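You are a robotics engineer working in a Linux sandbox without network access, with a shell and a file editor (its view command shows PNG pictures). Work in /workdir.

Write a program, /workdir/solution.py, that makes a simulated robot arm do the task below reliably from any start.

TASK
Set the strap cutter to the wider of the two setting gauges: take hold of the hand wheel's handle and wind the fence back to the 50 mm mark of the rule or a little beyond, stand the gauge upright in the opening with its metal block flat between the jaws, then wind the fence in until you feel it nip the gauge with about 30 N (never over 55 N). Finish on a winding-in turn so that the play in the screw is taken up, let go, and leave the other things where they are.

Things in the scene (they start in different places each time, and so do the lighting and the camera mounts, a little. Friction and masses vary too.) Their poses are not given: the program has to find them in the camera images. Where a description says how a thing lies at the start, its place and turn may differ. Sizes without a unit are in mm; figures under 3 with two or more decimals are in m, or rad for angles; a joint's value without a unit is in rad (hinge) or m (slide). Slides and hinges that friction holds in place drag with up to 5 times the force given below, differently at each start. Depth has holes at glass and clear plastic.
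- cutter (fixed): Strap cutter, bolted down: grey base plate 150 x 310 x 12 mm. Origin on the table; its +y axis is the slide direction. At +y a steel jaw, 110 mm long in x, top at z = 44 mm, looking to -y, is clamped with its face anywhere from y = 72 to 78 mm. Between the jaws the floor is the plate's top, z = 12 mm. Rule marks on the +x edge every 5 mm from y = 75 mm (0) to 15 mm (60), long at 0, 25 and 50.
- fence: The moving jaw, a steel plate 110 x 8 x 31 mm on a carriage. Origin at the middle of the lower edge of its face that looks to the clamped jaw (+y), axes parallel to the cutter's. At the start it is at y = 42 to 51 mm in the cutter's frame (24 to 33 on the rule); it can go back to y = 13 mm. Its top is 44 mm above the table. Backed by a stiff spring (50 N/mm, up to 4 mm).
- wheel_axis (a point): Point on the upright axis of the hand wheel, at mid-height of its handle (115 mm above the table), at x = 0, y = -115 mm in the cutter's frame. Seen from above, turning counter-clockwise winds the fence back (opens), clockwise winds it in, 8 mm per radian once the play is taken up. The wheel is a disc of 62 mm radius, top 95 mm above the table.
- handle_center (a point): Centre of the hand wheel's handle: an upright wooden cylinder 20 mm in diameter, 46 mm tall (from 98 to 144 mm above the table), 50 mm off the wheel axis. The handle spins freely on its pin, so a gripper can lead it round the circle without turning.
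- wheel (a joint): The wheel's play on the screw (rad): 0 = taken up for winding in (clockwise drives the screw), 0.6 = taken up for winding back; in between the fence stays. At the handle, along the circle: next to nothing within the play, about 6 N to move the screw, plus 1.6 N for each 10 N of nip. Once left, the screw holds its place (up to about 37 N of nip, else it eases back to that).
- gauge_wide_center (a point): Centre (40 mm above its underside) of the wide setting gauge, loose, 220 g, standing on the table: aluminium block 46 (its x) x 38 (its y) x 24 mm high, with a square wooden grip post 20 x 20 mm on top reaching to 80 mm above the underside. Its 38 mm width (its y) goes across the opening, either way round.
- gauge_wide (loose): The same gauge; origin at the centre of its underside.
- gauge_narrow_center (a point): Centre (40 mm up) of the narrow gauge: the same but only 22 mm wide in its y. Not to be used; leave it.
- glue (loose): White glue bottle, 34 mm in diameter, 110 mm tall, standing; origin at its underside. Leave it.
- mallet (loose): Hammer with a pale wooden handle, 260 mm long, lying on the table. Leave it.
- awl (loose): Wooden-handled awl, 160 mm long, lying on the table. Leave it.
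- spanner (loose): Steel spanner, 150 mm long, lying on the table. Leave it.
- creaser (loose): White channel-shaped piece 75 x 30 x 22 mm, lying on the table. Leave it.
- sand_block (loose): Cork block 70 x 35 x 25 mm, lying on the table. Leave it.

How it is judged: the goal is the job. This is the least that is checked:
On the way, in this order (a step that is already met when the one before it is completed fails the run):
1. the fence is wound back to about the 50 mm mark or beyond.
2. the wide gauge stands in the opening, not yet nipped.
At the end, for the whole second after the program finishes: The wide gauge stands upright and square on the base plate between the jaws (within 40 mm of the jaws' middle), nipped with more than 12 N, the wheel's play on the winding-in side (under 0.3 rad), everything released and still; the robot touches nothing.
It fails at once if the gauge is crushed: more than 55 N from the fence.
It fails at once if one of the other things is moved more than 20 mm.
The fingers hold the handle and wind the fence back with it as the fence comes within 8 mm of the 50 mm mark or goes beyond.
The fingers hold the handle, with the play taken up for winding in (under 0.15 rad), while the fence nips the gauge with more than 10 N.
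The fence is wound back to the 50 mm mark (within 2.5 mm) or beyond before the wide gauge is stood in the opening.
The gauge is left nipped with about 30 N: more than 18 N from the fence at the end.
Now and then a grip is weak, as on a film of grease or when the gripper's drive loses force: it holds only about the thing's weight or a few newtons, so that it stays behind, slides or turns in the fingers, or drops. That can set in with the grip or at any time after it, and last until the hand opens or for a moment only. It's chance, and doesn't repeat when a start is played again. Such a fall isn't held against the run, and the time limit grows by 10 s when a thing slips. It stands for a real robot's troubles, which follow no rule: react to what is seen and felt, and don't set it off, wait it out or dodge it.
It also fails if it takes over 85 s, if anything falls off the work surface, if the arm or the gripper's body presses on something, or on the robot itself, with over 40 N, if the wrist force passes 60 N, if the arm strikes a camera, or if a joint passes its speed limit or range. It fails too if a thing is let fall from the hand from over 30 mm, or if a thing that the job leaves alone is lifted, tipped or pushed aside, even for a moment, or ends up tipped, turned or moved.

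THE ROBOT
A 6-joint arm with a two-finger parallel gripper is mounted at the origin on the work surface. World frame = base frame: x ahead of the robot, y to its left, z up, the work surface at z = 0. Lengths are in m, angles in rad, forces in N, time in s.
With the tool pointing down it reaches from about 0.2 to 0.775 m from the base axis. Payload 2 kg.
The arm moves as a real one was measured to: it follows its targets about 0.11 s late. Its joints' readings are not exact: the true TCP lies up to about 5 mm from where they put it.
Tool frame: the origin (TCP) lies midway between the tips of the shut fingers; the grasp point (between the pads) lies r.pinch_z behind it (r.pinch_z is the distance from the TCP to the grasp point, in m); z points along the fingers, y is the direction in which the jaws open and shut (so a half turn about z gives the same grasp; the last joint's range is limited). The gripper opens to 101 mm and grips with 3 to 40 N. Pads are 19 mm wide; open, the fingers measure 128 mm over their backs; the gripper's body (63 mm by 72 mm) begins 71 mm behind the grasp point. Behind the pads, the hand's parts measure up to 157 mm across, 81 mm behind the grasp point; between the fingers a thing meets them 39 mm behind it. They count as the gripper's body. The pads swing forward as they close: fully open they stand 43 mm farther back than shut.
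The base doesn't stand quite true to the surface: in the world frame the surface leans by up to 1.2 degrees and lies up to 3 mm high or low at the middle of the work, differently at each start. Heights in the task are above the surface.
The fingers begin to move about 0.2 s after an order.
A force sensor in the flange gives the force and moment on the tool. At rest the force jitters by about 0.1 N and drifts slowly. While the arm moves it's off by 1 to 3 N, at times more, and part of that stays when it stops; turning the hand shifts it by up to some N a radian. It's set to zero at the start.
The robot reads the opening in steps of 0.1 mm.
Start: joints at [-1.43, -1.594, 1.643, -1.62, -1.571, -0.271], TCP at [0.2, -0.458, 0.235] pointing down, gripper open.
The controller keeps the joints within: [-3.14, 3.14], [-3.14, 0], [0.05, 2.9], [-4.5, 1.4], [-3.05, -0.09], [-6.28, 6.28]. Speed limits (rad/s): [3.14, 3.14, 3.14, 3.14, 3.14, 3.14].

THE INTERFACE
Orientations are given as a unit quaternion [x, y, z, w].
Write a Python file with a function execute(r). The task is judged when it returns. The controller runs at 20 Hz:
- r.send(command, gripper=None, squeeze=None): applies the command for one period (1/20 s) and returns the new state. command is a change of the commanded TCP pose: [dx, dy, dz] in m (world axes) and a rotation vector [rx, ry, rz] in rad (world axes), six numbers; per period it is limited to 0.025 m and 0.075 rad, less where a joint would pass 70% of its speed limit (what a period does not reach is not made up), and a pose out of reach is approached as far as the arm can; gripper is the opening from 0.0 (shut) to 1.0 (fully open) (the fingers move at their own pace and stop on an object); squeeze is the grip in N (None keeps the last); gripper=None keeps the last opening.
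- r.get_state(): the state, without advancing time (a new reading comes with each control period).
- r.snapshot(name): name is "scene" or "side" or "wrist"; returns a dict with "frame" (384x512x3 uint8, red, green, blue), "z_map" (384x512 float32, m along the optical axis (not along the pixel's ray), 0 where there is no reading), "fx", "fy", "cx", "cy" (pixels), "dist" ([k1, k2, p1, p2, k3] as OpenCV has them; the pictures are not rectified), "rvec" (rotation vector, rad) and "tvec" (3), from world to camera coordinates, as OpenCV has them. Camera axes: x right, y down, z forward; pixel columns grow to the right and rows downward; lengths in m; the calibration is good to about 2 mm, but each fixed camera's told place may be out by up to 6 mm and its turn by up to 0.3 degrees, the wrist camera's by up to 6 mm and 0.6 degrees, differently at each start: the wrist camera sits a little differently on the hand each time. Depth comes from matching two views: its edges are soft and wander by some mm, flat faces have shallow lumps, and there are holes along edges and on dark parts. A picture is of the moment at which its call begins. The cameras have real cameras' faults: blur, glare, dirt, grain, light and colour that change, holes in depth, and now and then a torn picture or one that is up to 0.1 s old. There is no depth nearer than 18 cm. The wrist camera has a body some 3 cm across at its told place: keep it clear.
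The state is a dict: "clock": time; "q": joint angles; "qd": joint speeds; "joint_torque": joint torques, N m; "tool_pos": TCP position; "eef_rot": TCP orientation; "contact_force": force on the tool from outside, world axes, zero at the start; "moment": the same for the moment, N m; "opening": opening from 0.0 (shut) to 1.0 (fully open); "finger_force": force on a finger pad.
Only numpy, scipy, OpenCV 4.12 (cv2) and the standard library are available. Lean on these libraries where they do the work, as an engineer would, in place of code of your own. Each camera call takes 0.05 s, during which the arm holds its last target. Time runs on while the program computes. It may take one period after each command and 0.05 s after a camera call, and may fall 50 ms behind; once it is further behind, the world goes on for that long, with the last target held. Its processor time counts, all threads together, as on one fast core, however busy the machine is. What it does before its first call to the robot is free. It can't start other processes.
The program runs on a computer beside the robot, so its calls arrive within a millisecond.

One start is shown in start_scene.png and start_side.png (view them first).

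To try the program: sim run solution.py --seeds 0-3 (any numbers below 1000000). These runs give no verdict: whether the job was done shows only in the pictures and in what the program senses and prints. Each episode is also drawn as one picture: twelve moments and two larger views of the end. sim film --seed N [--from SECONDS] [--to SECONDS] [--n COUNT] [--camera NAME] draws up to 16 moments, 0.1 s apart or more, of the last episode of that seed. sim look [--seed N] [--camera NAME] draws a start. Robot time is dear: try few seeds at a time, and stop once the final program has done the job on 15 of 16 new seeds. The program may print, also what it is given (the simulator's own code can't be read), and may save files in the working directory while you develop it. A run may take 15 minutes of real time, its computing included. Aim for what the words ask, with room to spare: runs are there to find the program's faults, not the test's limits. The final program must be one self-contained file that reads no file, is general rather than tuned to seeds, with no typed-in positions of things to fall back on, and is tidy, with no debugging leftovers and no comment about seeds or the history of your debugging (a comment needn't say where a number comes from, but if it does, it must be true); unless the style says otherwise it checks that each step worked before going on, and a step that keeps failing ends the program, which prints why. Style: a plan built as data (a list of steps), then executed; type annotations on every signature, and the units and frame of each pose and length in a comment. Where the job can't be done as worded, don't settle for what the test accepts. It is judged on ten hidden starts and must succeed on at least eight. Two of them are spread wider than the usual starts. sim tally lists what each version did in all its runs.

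View /workdir/start_scene.png

View /workdir/start_side.png

```bash
cd /workdir; ls -la; sim --help; sim run --help; sim look --help; sim film --help; nproc; python3 -V; python3 -c "import matplotlib"
```

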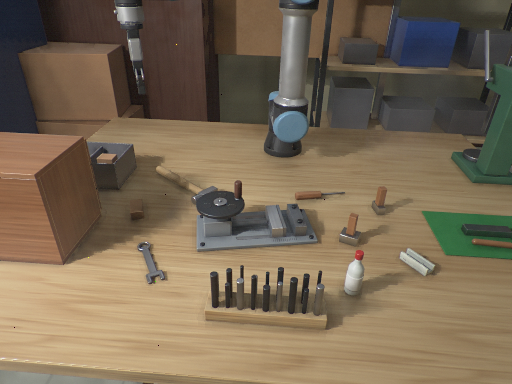

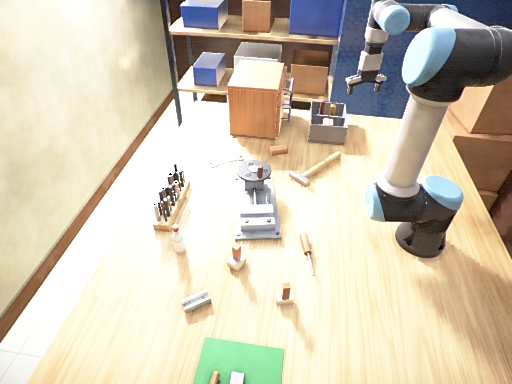

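```text
total 512
drwxr-xr-x  3 agent agent   4096 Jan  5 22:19 .
drwxr-xr-x 23 root  root    4096 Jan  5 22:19 ..
drwxr-xr-x  2 agent agent   4096 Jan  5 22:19 pics
-rw-r--r--  1 agent agent 263714 Jan  1  1970 start_scene.png
-rw-r--r--  1 agent agent 242923 Jan  1  1970 start_side.png
usage: sim [-h] {run,look,film,tally} ...

positional arguments:
  {run,look,film,tally}

options:
  -h, --help            show this help message and exit
usage: sim run [-h] [--seeds SEEDS] [--film] program

positional arguments:
  program

options:
  -h, --help     show this help message and exit
  --seeds SEEDS
  --film
usage: sim look [-h] [--seed SEED] [--camera CAMERA]

options:
  -h, --help       show this help message and exit
  --seed SEED
  --camera CAMERA
usage: sim film [-h] [--seed SEED] [--from START] [--to STOP] [--n N]
                [--camera CAMERA]

options:
  -h, --help       show this help message and exit
  --seed SEED
  --from START
  --to STOP
  --n N
  --camera CAMERA
4
Python 3.13.15
Traceback (most recent call last):
  File "<string>", line 1, in <module>
    import matplotlib
ModuleNotFoundError: No module named 'matplotlib'
```

```bash
cd /workdir; for s in 1 2 3 4 5 6; do sim look --seed $s; done; sim look --seed 1 --camera wrist; ls pics; python3 -c "import cv2,scipy,numpy;print(cv2.__version__,scipy.__version__,numpy.__version__)"; sim tally
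```

```text
picture: /workdir/pics/look_1.png
picture: /workdir/pics/look_2.png
picture: /workdir/pics/look_3.png
picture: /workdir/pics/look_4.png
picture: /workdir/pics/look_5.png
picture: /workdir/pics/look_6.png
picture: /workdir/pics/look_7.png
look_1.png
look_2.png
look_3.png
look_4.png
look_5.png
look_6.png
look_7.png
4.12.0 1.16.1 2.3.5
no runs yet
```

```bash
cd /workdir; python3 -c "
import cv2,numpy as np
I=[cv2.imread(f'pics/look_{i}.png') for i in range(1,8)]
print([i.shape for i in I])
cv2.imwrite('m.png',np.vstack([np.hstack(I[:3]),np.hstack(I[3:6])]))"
```

View /workdir/m.png

View /workdir/pics/look_7.png

```text
[(384, 512, 3), (384, 512, 3), (384, 512, 3), (384, 512, 3), (384, 512, 3), (384, 512, 3), (384, 512, 3)]
```

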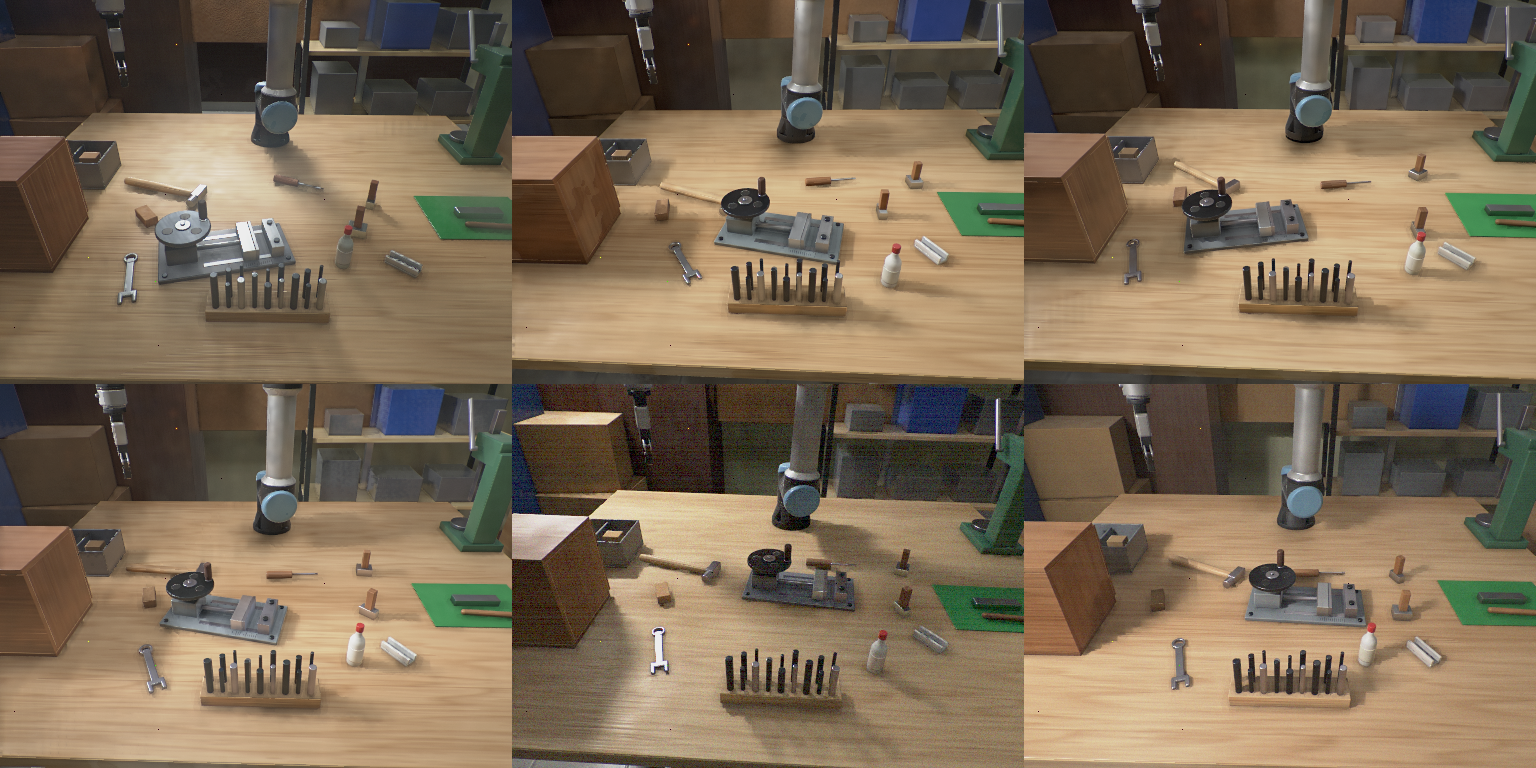

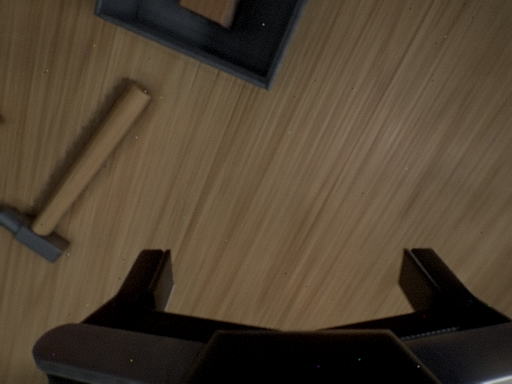

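```bash
cd /workdir; mkdir -p data; cat > p0.py <<'E'
import numpy as np,pickle,time,os
from scipy.spatial.transform import Rotation as R
def execute(r):
    s=r.get_state(); print(s, r.pinch_z, [a for a in dir(r) if a[0]!='_'])
    Rt=R.from_quat(s['eef_rot']).as_matrix(); print(Rt.round(3))
    D={}
    for n in('scene','side','wrist'):
        c=r.snapshot(n); D[n]=c
        Rc=R.from_rotvec(np.ravel(c['rvec'])).as_matrix(); p=-Rc.T@np.ravel(c['tvec'])
        print(n,{k:v for k,v in c.items() if k not in('frame','z_map')},p,Rc.T.round(3))
    print(Rt.T@(p-s['tool_pos']),(Rt.T@Rc.T).round(3))
    pickle.dump(D,open('data/p0.pkl','wb'))
E
sim run p0.py --seeds 1; ls data pics
```

```text
seed 1: ran (1.45 s)
  peaks (forces smoothed over 0.04 s; joint_speed as a share of its limit): {'wrist_N': 0.02, 'joint_speed': 0.0}
  printed:
    {'clock': 0.0, 'q': array([-1.430292, -1.593888,  1.6434  , -1.620312, -1.5708  , -0.271296]), 'qd': array([-0.00075962,  0.00068213, -0.00291964,  0.0001661 ,  0.00364474,
            0.00251872]), 'joint_torque': array([  0.39618762, -21.21506793, -22.49439114,  -2.45998376,
             0.0756504 ,   0.04845263]), 'tool_pos': array([ 0.20013784, -0.45819524,  0.23498929]), 'eef_rot': array([ 8.36737653e-01, -5.47603964e-01, -1.69734719e-07,  2.59179629e-06]), 'contact_force': array([0., 0., 0.]), 'moment': array([0.00834971, 0.00556615, 0.00314626]), 'finger_force': 0.0, 'opening': 1.0} 0.015 ['Unreachable', 'get_state', 'pinch_z', 'send', 'snapshot']
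    [[ 0.4   -0.916 -0.   ]
     [-0.916 -0.4   -0.   ]
     [ 0.     0.    -1.   ]]
    scene {'fx': 368.5973333333333, 'fy': 368.70933333333335, 'cx': 257.532, 'cy': 191.94266666666667, 'dist': array([0., 0., 0., 0., 0.]), 'rvec': array([ 1.5914442 ,  1.61546722, -0.89336378]), 'tvec': array([ 0.04726841, -0.20480592,  1.44218515])} [ 1.33520102 -0.03714237  0.58304069] [[-0.011  0.525 -0.851]
     [ 1.     0.012 -0.005]
     [ 0.007 -0.851 -0.525]]
    side {'fx': 347.024, 'fy': 346.624, 'cx': 255.06, 'cy': 190.60399999999998, 'dist': array([-0.05472,  0.0615 ,  0.0004 ,  0.00075, -0.02051]), 'rvec': array([ 0.16353616, -2.80405347,  1.29530122]), 'tvec': array([0.52725032, 0.14780638, 1.12883443])} [0.43528132 0.81974565 0.8441884 ] [[-0.993 -0.076  0.088]
     [-0.116  0.644 -0.756]
     [ 0.    -0.761 -0.648]]
    wrist {'fx': 345.92, 'fy': 345.76, 'cx': 256.3, 'cy': 191.82, 'dist': array([-0.028 ,  0.0185,  0.    ,  0.    ,  0.    ]), 'rvec': array([-0.61341042,  2.93979646,  0.59090265]), 'tvec': array([0.01710289, 0.38366376, 0.60333577])} [ 0.25060132 -0.53112173  0.40818272] [[-0.917 -0.369 -0.155]
     [-0.4    0.845  0.354]
     [ 0.     0.386 -0.922]]
    [ 0.08702891 -0.0170545  -0.17319329] [[-0.    -0.922 -0.386]
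     [ 1.    -0.     0.   ]
     [-0.    -0.386  0.922]]
1 run
data:
p0.pkl

pics:
look_1.png
look_2.png
look_3.png
look_4.png
look_5.png
look_6.png
look_7.png
```

```bash
cd /workdir; cat > viz.py <<'E'
import numpy as np,cv2,pickle
from scipy.spatial.transform import Rotation as R
def cloud(c):
    h,w=c['z_map'].shape
    K=np.array([[c['fx'],0,c['cx']],[0,c['fy'],c['cy']],[0,0,1]])
    uv=np.stack(np.meshgrid(np.arange(w),np.arange(h)),-1).reshape(-1,1,2).astype(np.float32)
    n=cv2.undistortPoints(uv,K,np.array(c['dist'])).reshape(-1,2)
    z=c['z_map'].ravel(); P=np.c_[n*z[:,None],z]
    Rc=R.from_rotvec(c['rvec']).as_matrix()
    P=(P-c['tvec'])@Rc
    return P[z>0],c['frame'].reshape(-1,3)[z>0]
def hmap(c,x0=.2,x1=.85,y0=-.45,y1=.45,res=.002,zmax=.15):
    P,C=cloud(c); m=(P[:,0]>x0)&(P[:,0]<x1)&(P[:,1]>y0)&(P[:,1]<y1)&(P[:,2]<.3);P=P[m];C=C[m]
    o=np.argsort(P[:,2]);P=P[o];C=C[o]
    i=((P[:,0]-x0)/res).astype(int);j=((P[:,1]-y0)/res).astype(int)
    H=np.full((int((x1-x0)/res)+1,int((y1-y0)/res)+1),np.nan);H[i,j]=P[:,2]
    I=np.zeros(H.shape+(3,),np.uint8);I[i,j]=C[:,::-1]
    V=cv2.applyColorMap((np.clip((np.nan_to_num(H)+.01)/(zmax+.01),0,1)*255).astype(np.uint8),cv2.COLORMAP_TURBO);V[np.isnan(H)]=0
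    return np.hstack([V,I])
def himg(c,zmax=.15):
    P,C=cloud(c);H=np.zeros(c['z_map'].shape);H[c['z_map']>0]=P[:,2]
    V=cv2.applyColorMap((np.clip((H+.01)/(zmax+.01),0,1)*255).astype(np.uint8),cv2.COLORMAP_TURBO);V[c['z_map']==0]=0
    return np.hstack([c['frame'][...,::-1],V])
E
python3 -c "
from viz import *
D=pickle.load(open('data/p0.pkl','rb'))
cv2.imwrite('m.png',cv2.resize(np.vstack([hmap(D['scene'],res=.004),hmap(D['side'],res=.004)]),None,fx=3,fy=3,interpolation=0))
cv2.imwrite('m2.png',np.vstack([himg(D[k]) for k in D]))"
```

View /workdir/m.png

View /workdir/m2.png

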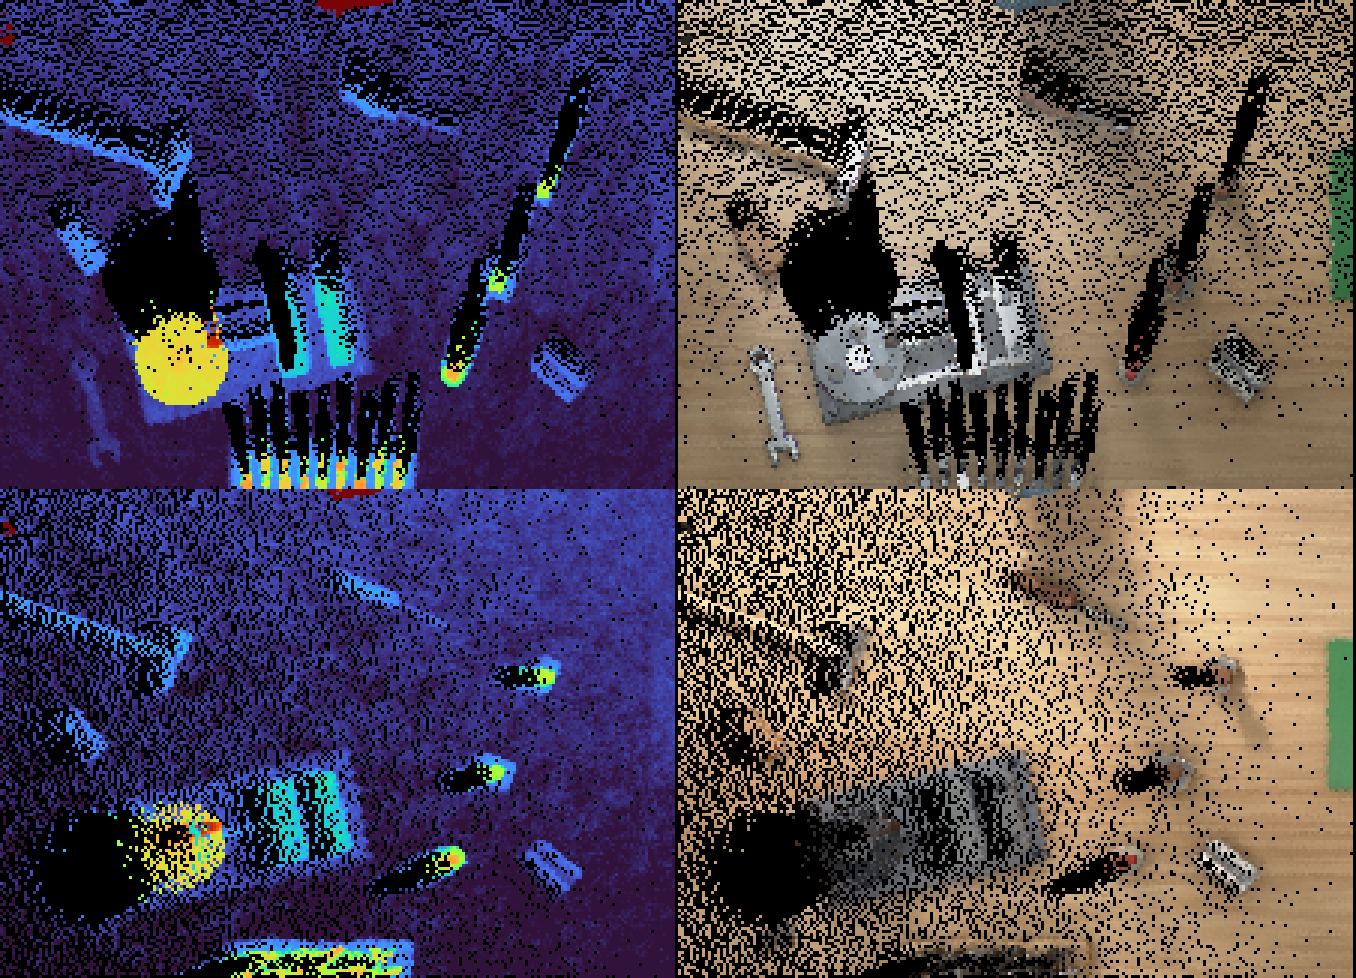

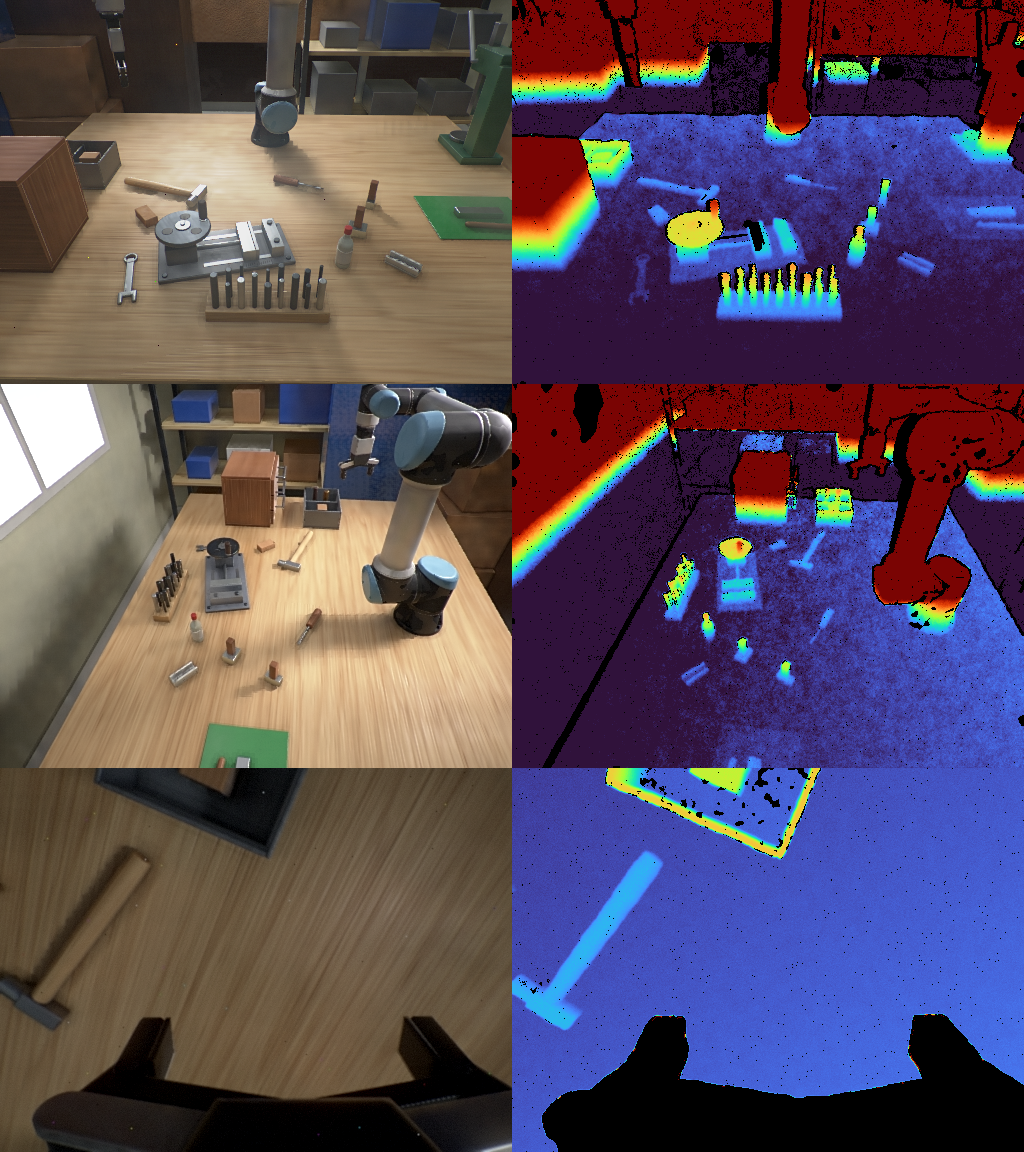

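```bash
cd /workdir; cat > p1.py <<'E'
import numpy as np,pickle,time,os,cv2
from scipy import ndimage as ndi
from scipy.spatial.transform import Rotation as R
def cloud(c):
    h,w=c['z_map'].shape
    K=np.array([[c['fx'],0,c['cx']],[0,c['fy'],c['cy']],[0,0,1]])
    uv=np.stack(np.meshgrid(np.arange(w),np.arange(h)),-1).reshape(-1,1,2).astype(np.float32)
    n=cv2.undistortPoints(uv,K,np.array(c['dist'])).reshape(-1,2)
    z=c['z_map'].ravel(); P=np.c_[n*z[:,None],z]
    return ((P-c['tvec'])@R.from_rotvec(c['rvec']).as_matrix())[z>0]
def down(y): return R.from_euler('z',y)*R.from_euler('x',np.pi)
def execute(r):
    s=r.get_state(); D={'scene':r.snapshot('scene'),'side':r.snapshot('side'),'w':[],'log':[]}
    P=cloud(D['side']);P=P[(P[:,0]>.3)&(P[:,0]<.76)&(P[:,1]>-.35)&(P[:,1]<.05)&(P[:,2]>.075)&(P[:,2]<.11)]
    w=np.median(P,0);print(w)
    cmd=np.r_[s['tool_pos'],R.from_quat(s['eef_rot']).as_euler('zyx'.upper())[0]]
    def go(g):
        nonlocal cmd
        g=np.array(g);a=cmd.copy();n=int(max(np.linalg.norm((g-a)[:3])/.02,abs(g-a)[3]/.068,5)*1.57)+1
        for i in range(1,n+9):
            t=a+(g-a)*(1-np.cos(np.pi*min(i/n,1)))/2;d=t-cmd;s=r.send([*d[:3],0,0,d[3]]);cmd=t;D['log'].append((t,s))
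        print(s['clock'],(s['tool_pos']-g[:3]).round(4),(R.from_quat(s['eef_rot'])*down(g[3]).inv()).as_rotvec().round(4),s['contact_force'].round(2))
    def snap(): D['w'].append((r.get_state(),[r.snapshot('wrist') for _ in range(3)]))
    go([.33,-.3,.26,-.8])
    go([w[0]+.02,w[1]+.09,.19,0]);snap()
    go([w[0]-.02,w[1]+.12,.19,np.pi]);snap()
    go([.44,.27,.17,np.pi]);snap()
    pickle.dump(D,open('data/p1_%d.pkl'%int(w[0]*1e4),'wb'))
E
sim run p1.py --seeds 1-5; ls data
```

```text
seed 1: ran (11.3 s)
  peaks (forces smoothed over 0.04 s; joint_speed as a share of its limit): {'wrist_N': 1.42, 'joint_speed': 0.42}
  printed:
    [ 0.67917457 -0.19632148  0.08726829]
    1.35 [-0.  0. -0.] [0. 0. 0.] [1.98 1.53 0.22]
    3.45 [-0.  0.  0.] [-0.  0. -0.] [2.08 7.02 0.01]
    7.65 [-0. -0. -0.] [ 0.  0. -0.] [-9.6   3.37  0.17]
    9.85 [-0.  0.  0.] [ 0. -0. -0.] [-9.28  4.14  0.67]
seed 2: ran (10.8 s)
  peaks (forces smoothed over 0.04 s; joint_speed as a share of its limit): {'wrist_N': 1.42, 'joint_speed': 0.42}
  printed:
    [ 0.60005789 -0.11214541  0.09031377]
    1.35 [ 0. -0.  0.] [-0. -0.  0.] [-0.22 -0.28  0.91]
    3.4 [-0. -0.  0.] [-0.  0.  0.] [0.   1.36 0.28]
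    7.6 [-0. -0.  0.] [ 0.  0. -0.] [-4.35 -0.38  0.13]
    9.35 [ 0. -0.  0.] [ 0. -0.  0.] [-3.56 -1.27 -0.27]
seed 3: ran (10.95 s)
  peaks (forces smoothed over 0.04 s; joint_speed as a share of its limit): {'wrist_N': 1.41, 'joint_speed': 0.42}
  printed:
    [ 0.60581743 -0.22902719  0.09951976]
    1.35 [-0. -0. -0.] [-0.  0.  0.] [-0.85 -0.35 -1.29]
    3.15 [-0. -0.  0.] [-0. -0. -0.] [-1.69 -0.61 -0.9 ]
    7.35 [-0. -0.  0.] [-0. -0. -0.] [-0.85 -4.24 -0.9 ]
    9.5 [-0.  0. -0.] [ 0.  0. -0.] [-1.23 -3.82 -0.79]
seed 4: ran (10.7 s)
  peaks (forces smoothed over 0.04 s; joint_speed as a share of its limit): {'wrist_N': 1.41, 'joint_speed': 0.42}
  printed:
    [ 0.56217029 -0.19686522  0.09268931]
    1.35 [-0. -0.  0.] [-0. -0.  0.] [ 1.83 -1.44  0.17]
    3.05 [-0. -0.  0.] [-0. -0. -0.] [ 5.02 -1.25  0.24]
    7.25 [-0.  0.  0.] [ 0.  0. -0.] [4.4  6.55 0.08]
    9.25 [-0. -0.  0.] [ 0. -0.  0.] [3.62 6.8  0.21]
seed 5: ran (10.25 s)
  peaks (forces smoothed over 0.04 s; joint_speed as a share of its limit): {'wrist_N': 1.45, 'joint_speed': 0.42}
  printed:
    [ 0.44128666 -0.05805644  0.09310145]
    1.35 [-0.  0. -0.] [-0. -0. -0.] [-1.2  -2.12 -0.03]
    3.2 [-0.  0. -0.] [-0. -0. -0.] [-1.6  -3.87 -0.12]
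    7.4 [-0.  0. -0.] [ 0. -0. -0.] [ 4.92 -4.53 -0.15]
    8.8 [-0.  0. -0.] [ 0.  0. -0.] [ 5.34 -4.28  0.4 ]
seed 1 drawn, picture: /workdir/pics/film_6_1.png
seed 2 drawn, picture: /workdir/pics/film_6_2.png
seed 3 drawn, picture: /workdir/pics/film_6_3.png
seed 4 drawn, picture: /workdir/pics/film_6_4.png
seed 5 drawn, picture: /workdir/pics/film_6_5.png
5 run
p0.pkl
p1_4412.pkl
p1_5621.pkl
p1_6000.pkl
p1_6058.pkl
p1_6791.pkl
```

```bash
cd /workdir; python3 -c "
from viz import *
import glob
F=sorted(glob.glob('data/p1*'))
Ds=[pickle.load(open(f,'rb')) for f in F]
for D in Ds:
  for s,cs in D['w']:
    c=cs[0];Rc=R.from_rotvec(c['rvec']).as_matrix();Rt=R.from_quat(s['eef_rot']).as_matrix()
    print((Rt.T@(-Rc.T@c['tvec']-s['tool_pos'])).round(4),R.from_matrix(Rt.T@Rc.T).as_rotvec().round(4),c['fx'],c['cx'],s['q'].round(2))
cv2.imwrite('m.png',np.vstack([np.hstack([himg(w[1][0]) for w in (D['w'][k] for D in (Ds[0],Ds[4]))]) for k in range(3)]))
cv2.imwrite('m2.png',cv2.resize(np.vstack([himg(Ds[2]['w'][k][1][0]) for k in (0,2)]),None,fx=2,fy=2))"
```

View /workdir/m.png

View /workdir/m2.png

```text
[ 0.087  -0.0171 -0.1732] [-0.3115 -0.3111  1.5486] 345.92 256.3 [-0.22 -1.68  1.83 -1.73 -1.57 -0.22]
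[ 0.087  -0.0171 -0.1732] [-0.3115 -0.3111  1.5487] 345.92 256.3 [-0.17 -1.77  1.91 -1.71 -1.57 -3.32]
[ 0.087  -0.0171 -0.1732] [-0.3115 -0.3111  1.5486] 345.92 256.3 [ 0.29 -1.53  1.75 -1.79 -1.57 -2.85]
[ 0.087  -0.0171 -0.1732] [-0.3115 -0.3111  1.5487] 345.92 256.3 [-0.41 -1.36  1.5  -1.71 -1.57 -0.41]
[ 0.087  -0.0171 -0.1732] [-0.3115 -0.3111  1.5487] 345.92 256.3 [-0.39 -1.47  1.63 -1.73 -1.57 -3.53]
[ 0.087  -0.0171 -0.1732] [-0.3115 -0.311   1.5487] 345.92 256.3 [ 0.29 -1.53  1.75 -1.79 -1.57 -2.85]
[ 0.087  -0.0171 -0.1732] [-0.3115 -0.3111  1.5487] 345.92 256.3 [-0.25 -1.29  1.42 -1.69 -1.57 -0.25]
[ 0.087  -0.017  -0.1732] [-0.3115 -0.3111  1.5487] 345.92 256.3 [-0.22 -1.39  1.54 -1.72 -1.57 -3.36]
[ 0.087  -0.0171 -0.1732] [-0.3115 -0.311   1.5487] 345.92 256.3 [ 0.29 -1.53  1.75 -1.79 -1.57 -2.85]
[ 0.087  -0.0171 -0.1732] [-0.3115 -0.3111  1.5486] 345.92 256.3 [-0.43 -1.24  1.35 -1.68 -1.57 -0.43]
[ 0.087  -0.017  -0.1732] [-0.3115 -0.311   1.5487] 345.92 256.3 [-0.41 -1.35  1.49 -1.71 -1.57 -3.55]
[ 0.087  -0.0171 -0.1732] [-0.3115 -0.3111  1.5486] 345.92 256.3 [ 0.29 -1.53  1.75 -1.79 -1.57 -2.85]
[ 0.087  -0.0171 -0.1732] [-0.3115 -0.3111  1.5487] 345.92 256.3 [-0.34 -1.07  1.11 -1.6  -1.57 -0.34]
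[ 0.087  -0.017  -0.1732] [-0.3115 -0.3111  1.5486] 345.92 256.3 [-0.32 -1.19  1.27 -1.66 -1.57 -3.46]
[ 0.087  -0.0171 -0.1732] [-0.3115 -0.3111  1.5486] 345.92 256.3 [ 0.29 -1.53  1.75 -1.79 -1.57 -2.85]
```

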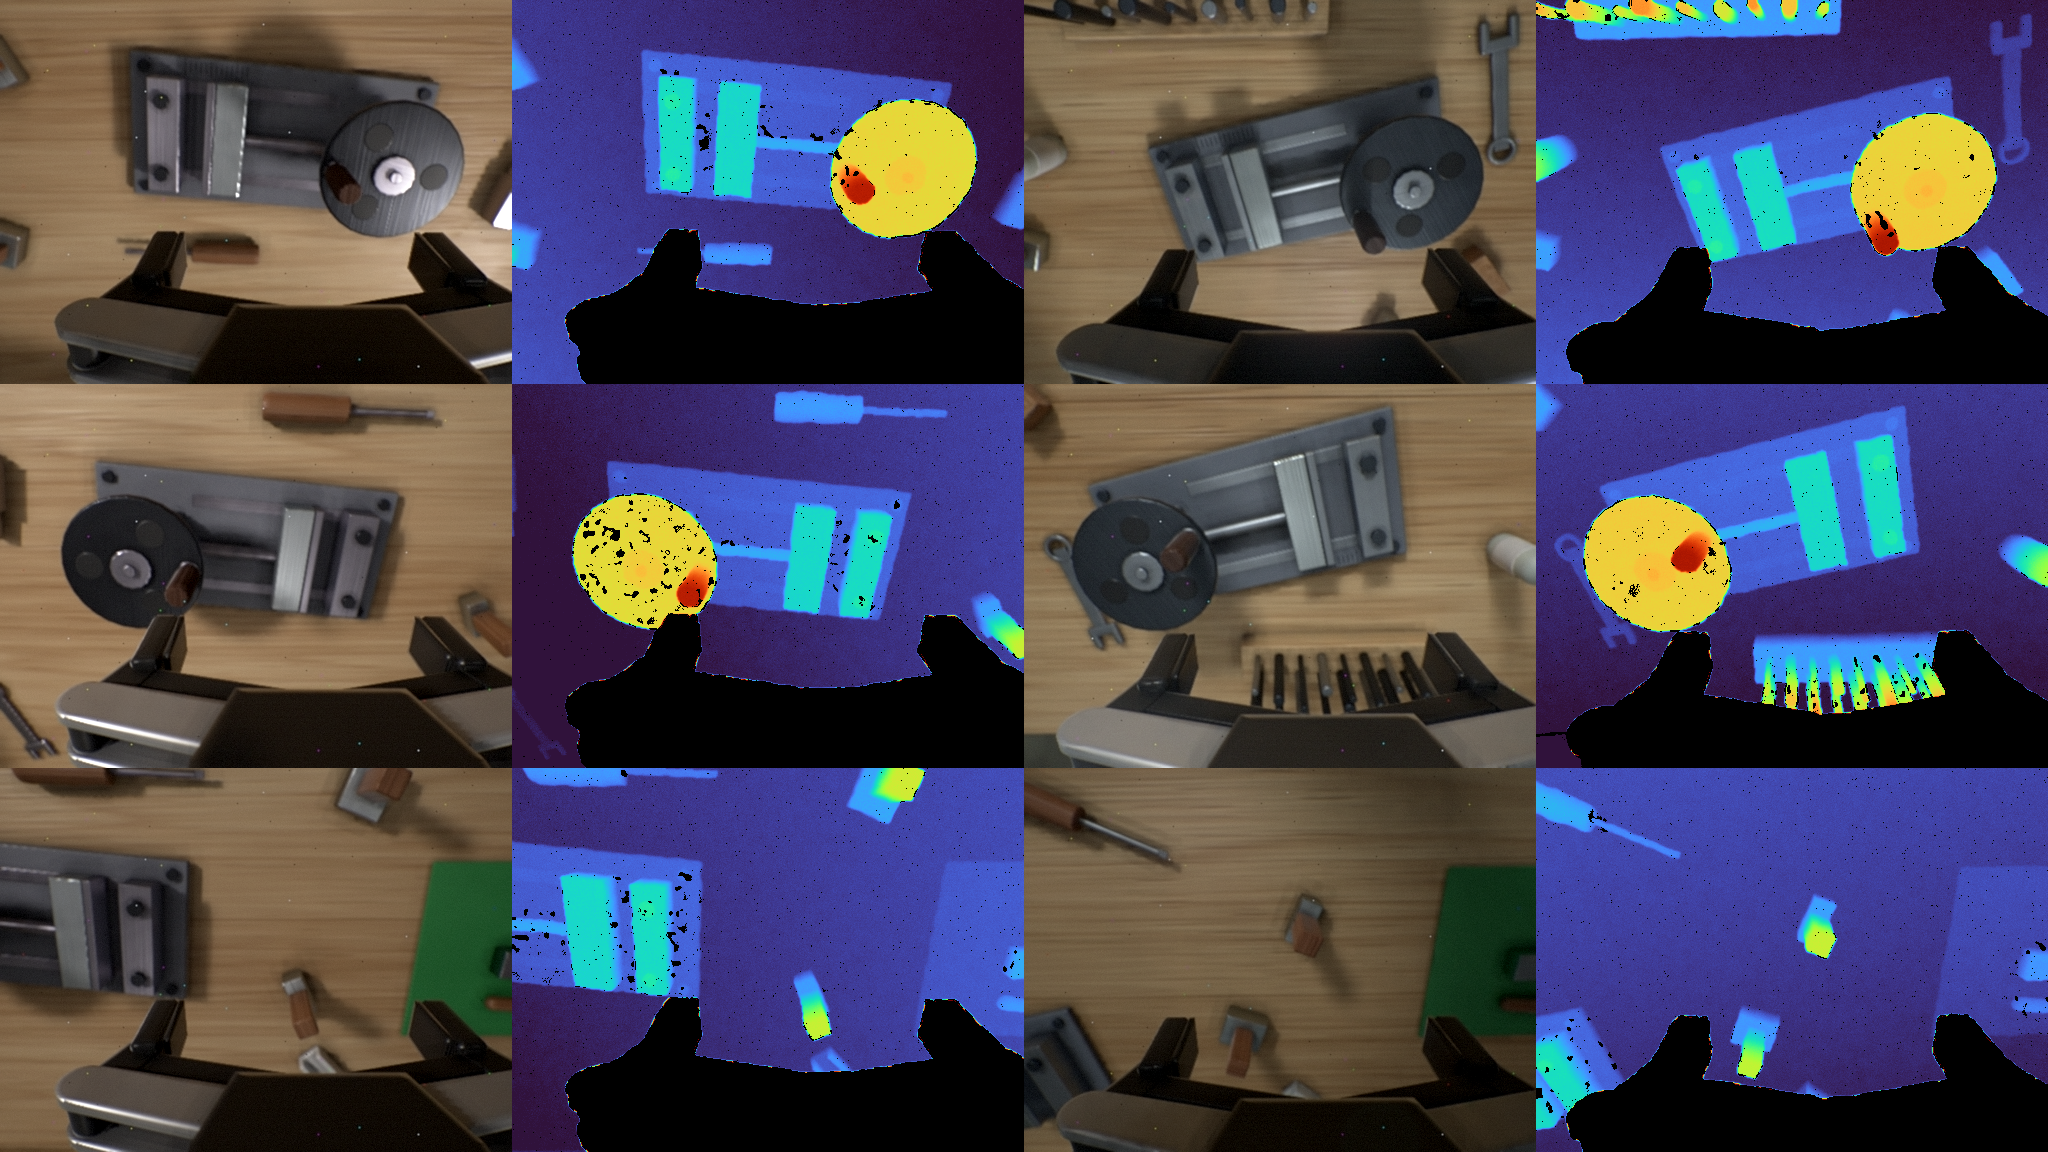

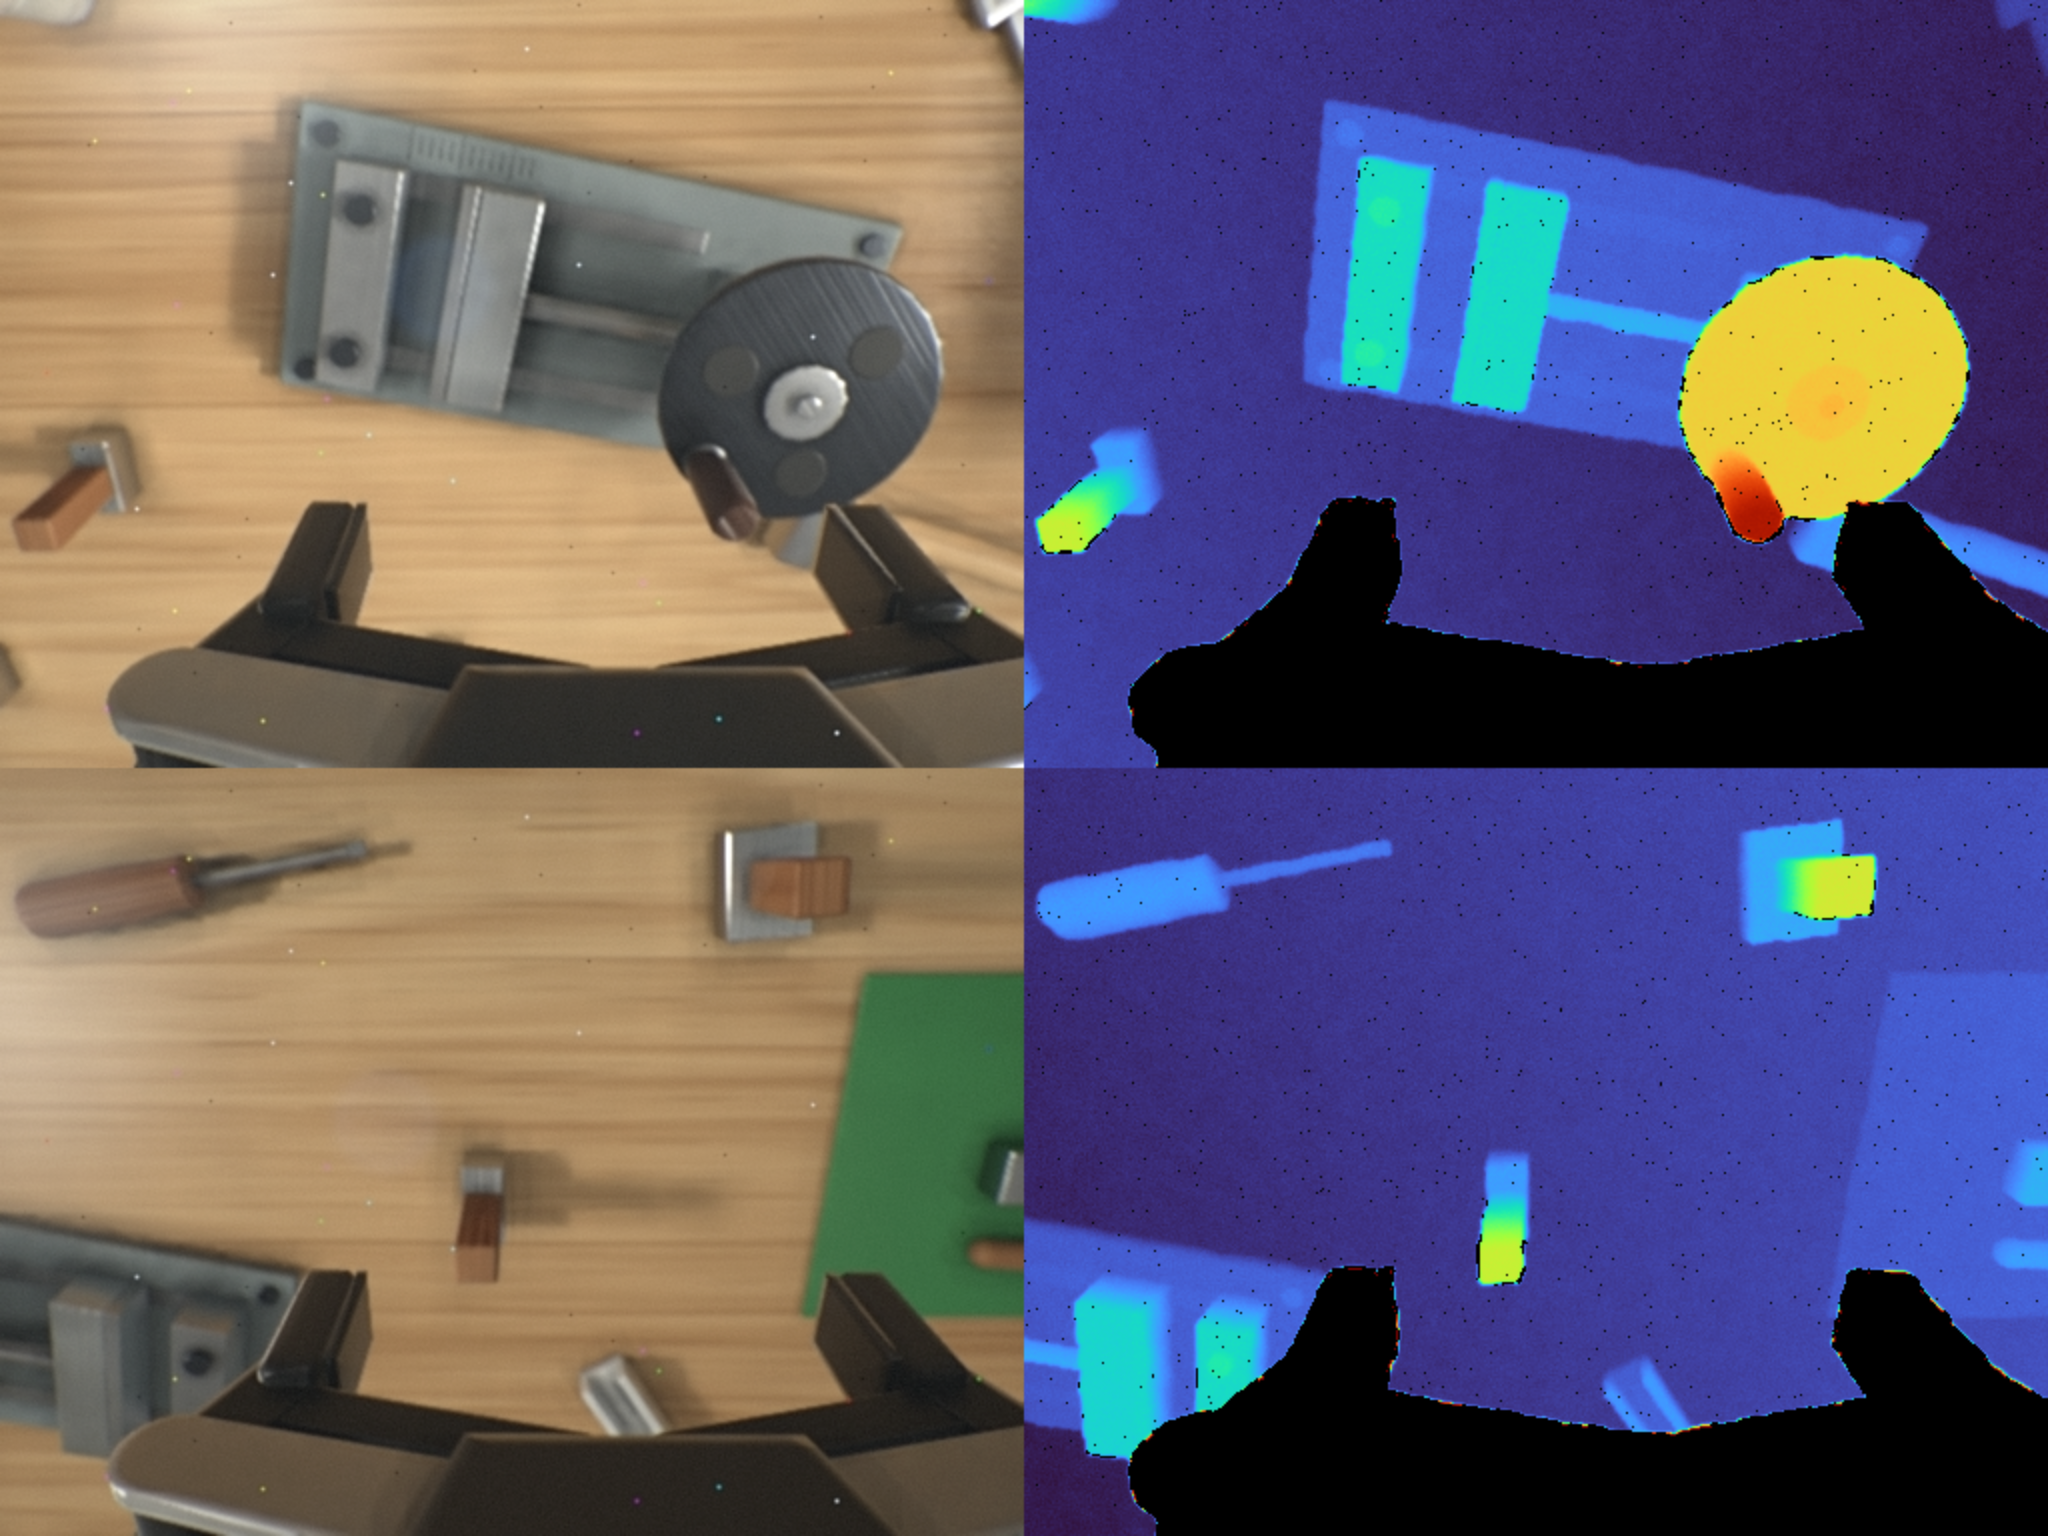

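```bash
cd /workdir; cat > a1.py <<'E'
from viz import *
import glob
from scipy import ndimage as ndi
from scipy.optimize import least_squares
class V:
  def __init__(s,cs):
    c=cs[0];Z=np.stack([k['z_map'] for k in cs]);Z[Z==0]=np.nan
    import warnings;warnings.simplefilter('ignore')
    z=np.nanmedian(Z,0)
    c=dict(c,z_map=np.nan_to_num(z));P,_=cloud(c);s.c=c
    m=abs(P[:,2])<.025;A=np.c_[P[:,:2],np.ones(len(P))]
    for t in(.008,.005,.003,.002,.002):
      pl=np.linalg.lstsq(A[m],P[m,2],rcond=None)[0];h=P[:,2]-A@pl;m=abs(h)<t
    s.pl=pl;s.sd=h[m].std();s.P=P;s.h=h
    H=np.full(z.shape,np.nan,np.float32);H[z>0]=h
    d,i=ndi.distance_transform_edt(np.isnan(H),return_indices=True);s.H=np.where(d<=3,H[i[0],i[1]],np.nan).astype(np.float32)
    s.K=np.array([[c['fx'],0,c['cx']],[0,c['fy'],c['cy']],[0,0,1]])
  def sl(s,c,half,z,res=.0005):
    g=np.arange(-half,half,res);X,Y=np.meshgrid(c[0]+g,c[1]+g,indexing='ij')
    p=np.stack([X,Y,z+s.pl[0]*X+s.pl[1]*Y+s.pl[2]],-1).reshape(-1,3)
    uv=cv2.projectPoints(p,s.c['rvec'],s.c['tvec'],s.K,s.c['dist'])[0].reshape(*X.shape,2).astype(np.float32)
    return X,Y,cv2.remap(s.H,uv,None,1,borderValue=np.nan),cv2.remap(s.c['frame'][...,::-1].copy(),uv,None,1)
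if __name__=='__main__':
 rows=[]
 for f in sorted(glob.glob('data/p1*')):
  D=pickle.load(open(f,'rb'));row=[]
  for k in(0,1):
    v=V(D['w'][k][1]);t=D['w'][k][0]['tool_pos']
    m=(abs(v.h-.095)<.006);w=np.median(v.P[m,:2],0);hd=np.median(v.h[m])
    X,Y,H,_=v.sl(w,.09,hd);e=(H>hd-.025)&(H<hd+.004)&ndi.binary_dilation(H<hd-.025);E=np.c_[X[e],Y[e]]
    o=least_squares(lambda a:np.hypot(*(E-a[:2]).T)-a[2],[*w,.062],loss='cauchy',f_scale=.001).x
    m=(v.h>.135)&(np.hypot(*(v.P[:,:2]-o[:2]).T)<.065);hc=v.P[m,:2].mean(0);hh=np.percentile(v.h[m],70)
    X,Y,H,I=v.sl(o[:2]+[0,.175],.11,.044);L,n=ndi.label((H>.036)&(H<.06));out=[]
    for j in range(1,n+1):
      if (L==j).sum()>8000:
        q=np.c_[X[L==j],Y[L==j]];c=q.mean(0);ev,U=np.linalg.eigh(np.cov(q.T));u=U[:,0]*np.sign(U[1,0])
        out.append((round((c-o[:2])@u*1e3-115,1),round(np.degrees(np.arctan2(-u[0],u[1])),1),round(np.degrees(np.arctan2(o[0]-c[0],c[1]-o[1])),1),*(np.sqrt(12*ev)*1e3).round(1),round(np.median(H[L==j])*1e3,1)))
    print(f[-8:-4],k,'pl',(v.pl*1e3).round(1),'sd %.2f'%(v.sd*1e3),'disc',(o*1e3).round(1),'%.1f'%(hd*1e3),'handle r %.1f a %.3f h %.1f'%(np.hypot(*(hc-o[:2]))*1e3,np.arctan2(*(hc-o[:2])[::-1]),hh*1e3));print(np.array(sorted(out)))
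    row+=[I[:,40:400],cv2.applyColorMap((np.clip(np.nan_to_num(H)/.055,0,1)*255).astype(np.uint8),cv2.COLORMAP_TURBO)[:,40:400]]
  rows.append(np.hstack(row))
 cv2.imwrite('m.png',np.vstack(rows[:3]))
E
python3 -c "
import numpy as np;np.set_printoptions(suppress=True);exec(open('a1.py').read())"
```

View /workdir/m.png

```text
4412 0 pl [-7.6 17.6 -2.2] sd 0.55 disc [449.9 -64.9  61.1] 95.1 handle r 44.2 a 1.532 h 144.0
[[ 30.8         -6.1         -5.6         36.7        108.6
   43.40000153]
 [ 87.7         -5.5         -5.6         30.5        108.7
   43.90000153]]
4412 1 pl [-9.  20.5 -2.2] sd 0.55 disc [441.  -60.6  61.2] 95.1 handle r 47.2 a 1.496 h 144.0
[[ 30.6         -5.5         -5.3         37.5        109.2
   43.29999924]
 [ 87.6         -5.7         -5.6         30.7        110.2
   43.90000153]]
5621 0 pl [-21.4   2.1   7.7] sd 0.55 disc [ 558.2 -205.9   61. ] 95.1 handle r 43.8 a 1.975 h 143.9
[[ 24.5        -11.1        -10.8         36.3        108.1
   43.29999924]
 [ 88.6        -11.         -10.8         30.3        108.4
   43.90000153]]
5621 1 pl [-16.   -3.3   3.9] sd 0.55 disc [ 556.5 -205.5   61. ] 95.0 handle r 48.2 a 1.975 h 143.8
[[ 24.1        -11.         -10.4         37.6        108.6
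   43.29999924]
 [ 88.4        -10.8        -10.8         31.1        109.7
   43.79999924]]
6000 0 pl [-3.5 10.7 -1.7] sd 0.54 disc [ 586.1 -128.7   61.6] 95.3 handle r 45.1 a 2.189 h 144.5
[[ 25.6        -11.4        -11.3         36.8        109.2
   43.5       ]
 [ 86.5        -11.3        -11.3         29.8        109.8
   44.09999847]]
6000 1 pl [-4.4 21.2 -1.4] sd 0.55 disc [ 594.3 -124.8   61.3] 95.3 handle r 47.3 a 2.183 h 144.4
[[ 26.3        -11.5        -11.          37.5        109.
   43.40000153]
 [ 86.9        -11.         -11.1         31.2        110.4
   44.        ]]
6058 0 pl [10.4 13.7 -5.8] sd 0.55 disc [ 604.4 -244.8   61.4] 94.9 handle r 44.6 a 2.419 h 143.8
[[ 25.1         11.8         11.4         37.5        109.2
   43.20000076]
 [ 88.7         12.          11.6         31.3        109.6
   43.90000153]]
6058 1 pl [ 15.5   4.7 -10.3] sd 0.55 disc [ 602.3 -244.8   61. ] 94.9 handle r 48.4 a 2.416 h 143.8
[[ 24.7         11.7         11.6         36.4        107.7
   43.29999924]
 [ 88.6         12.1         11.5         29.9        108.9
   43.79999924]]
6791 0 pl [-25.9   3.8  13.6] sd 0.55 disc [ 676.4 -200.5   61.1] 95.0 handle r 45.0 a 2.120 h 143.9
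[[ 27.4         13.3         14.          37.8        108.7
   43.29999924]
 [ 89.4         13.5         13.9         31.1        109.2
   43.79999924]]
6791 1 pl [-21.2  -1.3   9.9] sd 0.55 disc [ 679.9 -208.1   61.2] 95.0 handle r 48.2 a 2.094 h 143.9
[[ 27.6         13.6         14.          36.7        108.2
   43.29999924]
 [ 89.3         13.6         13.9         30.1        109.2
   43.90000153]]
```

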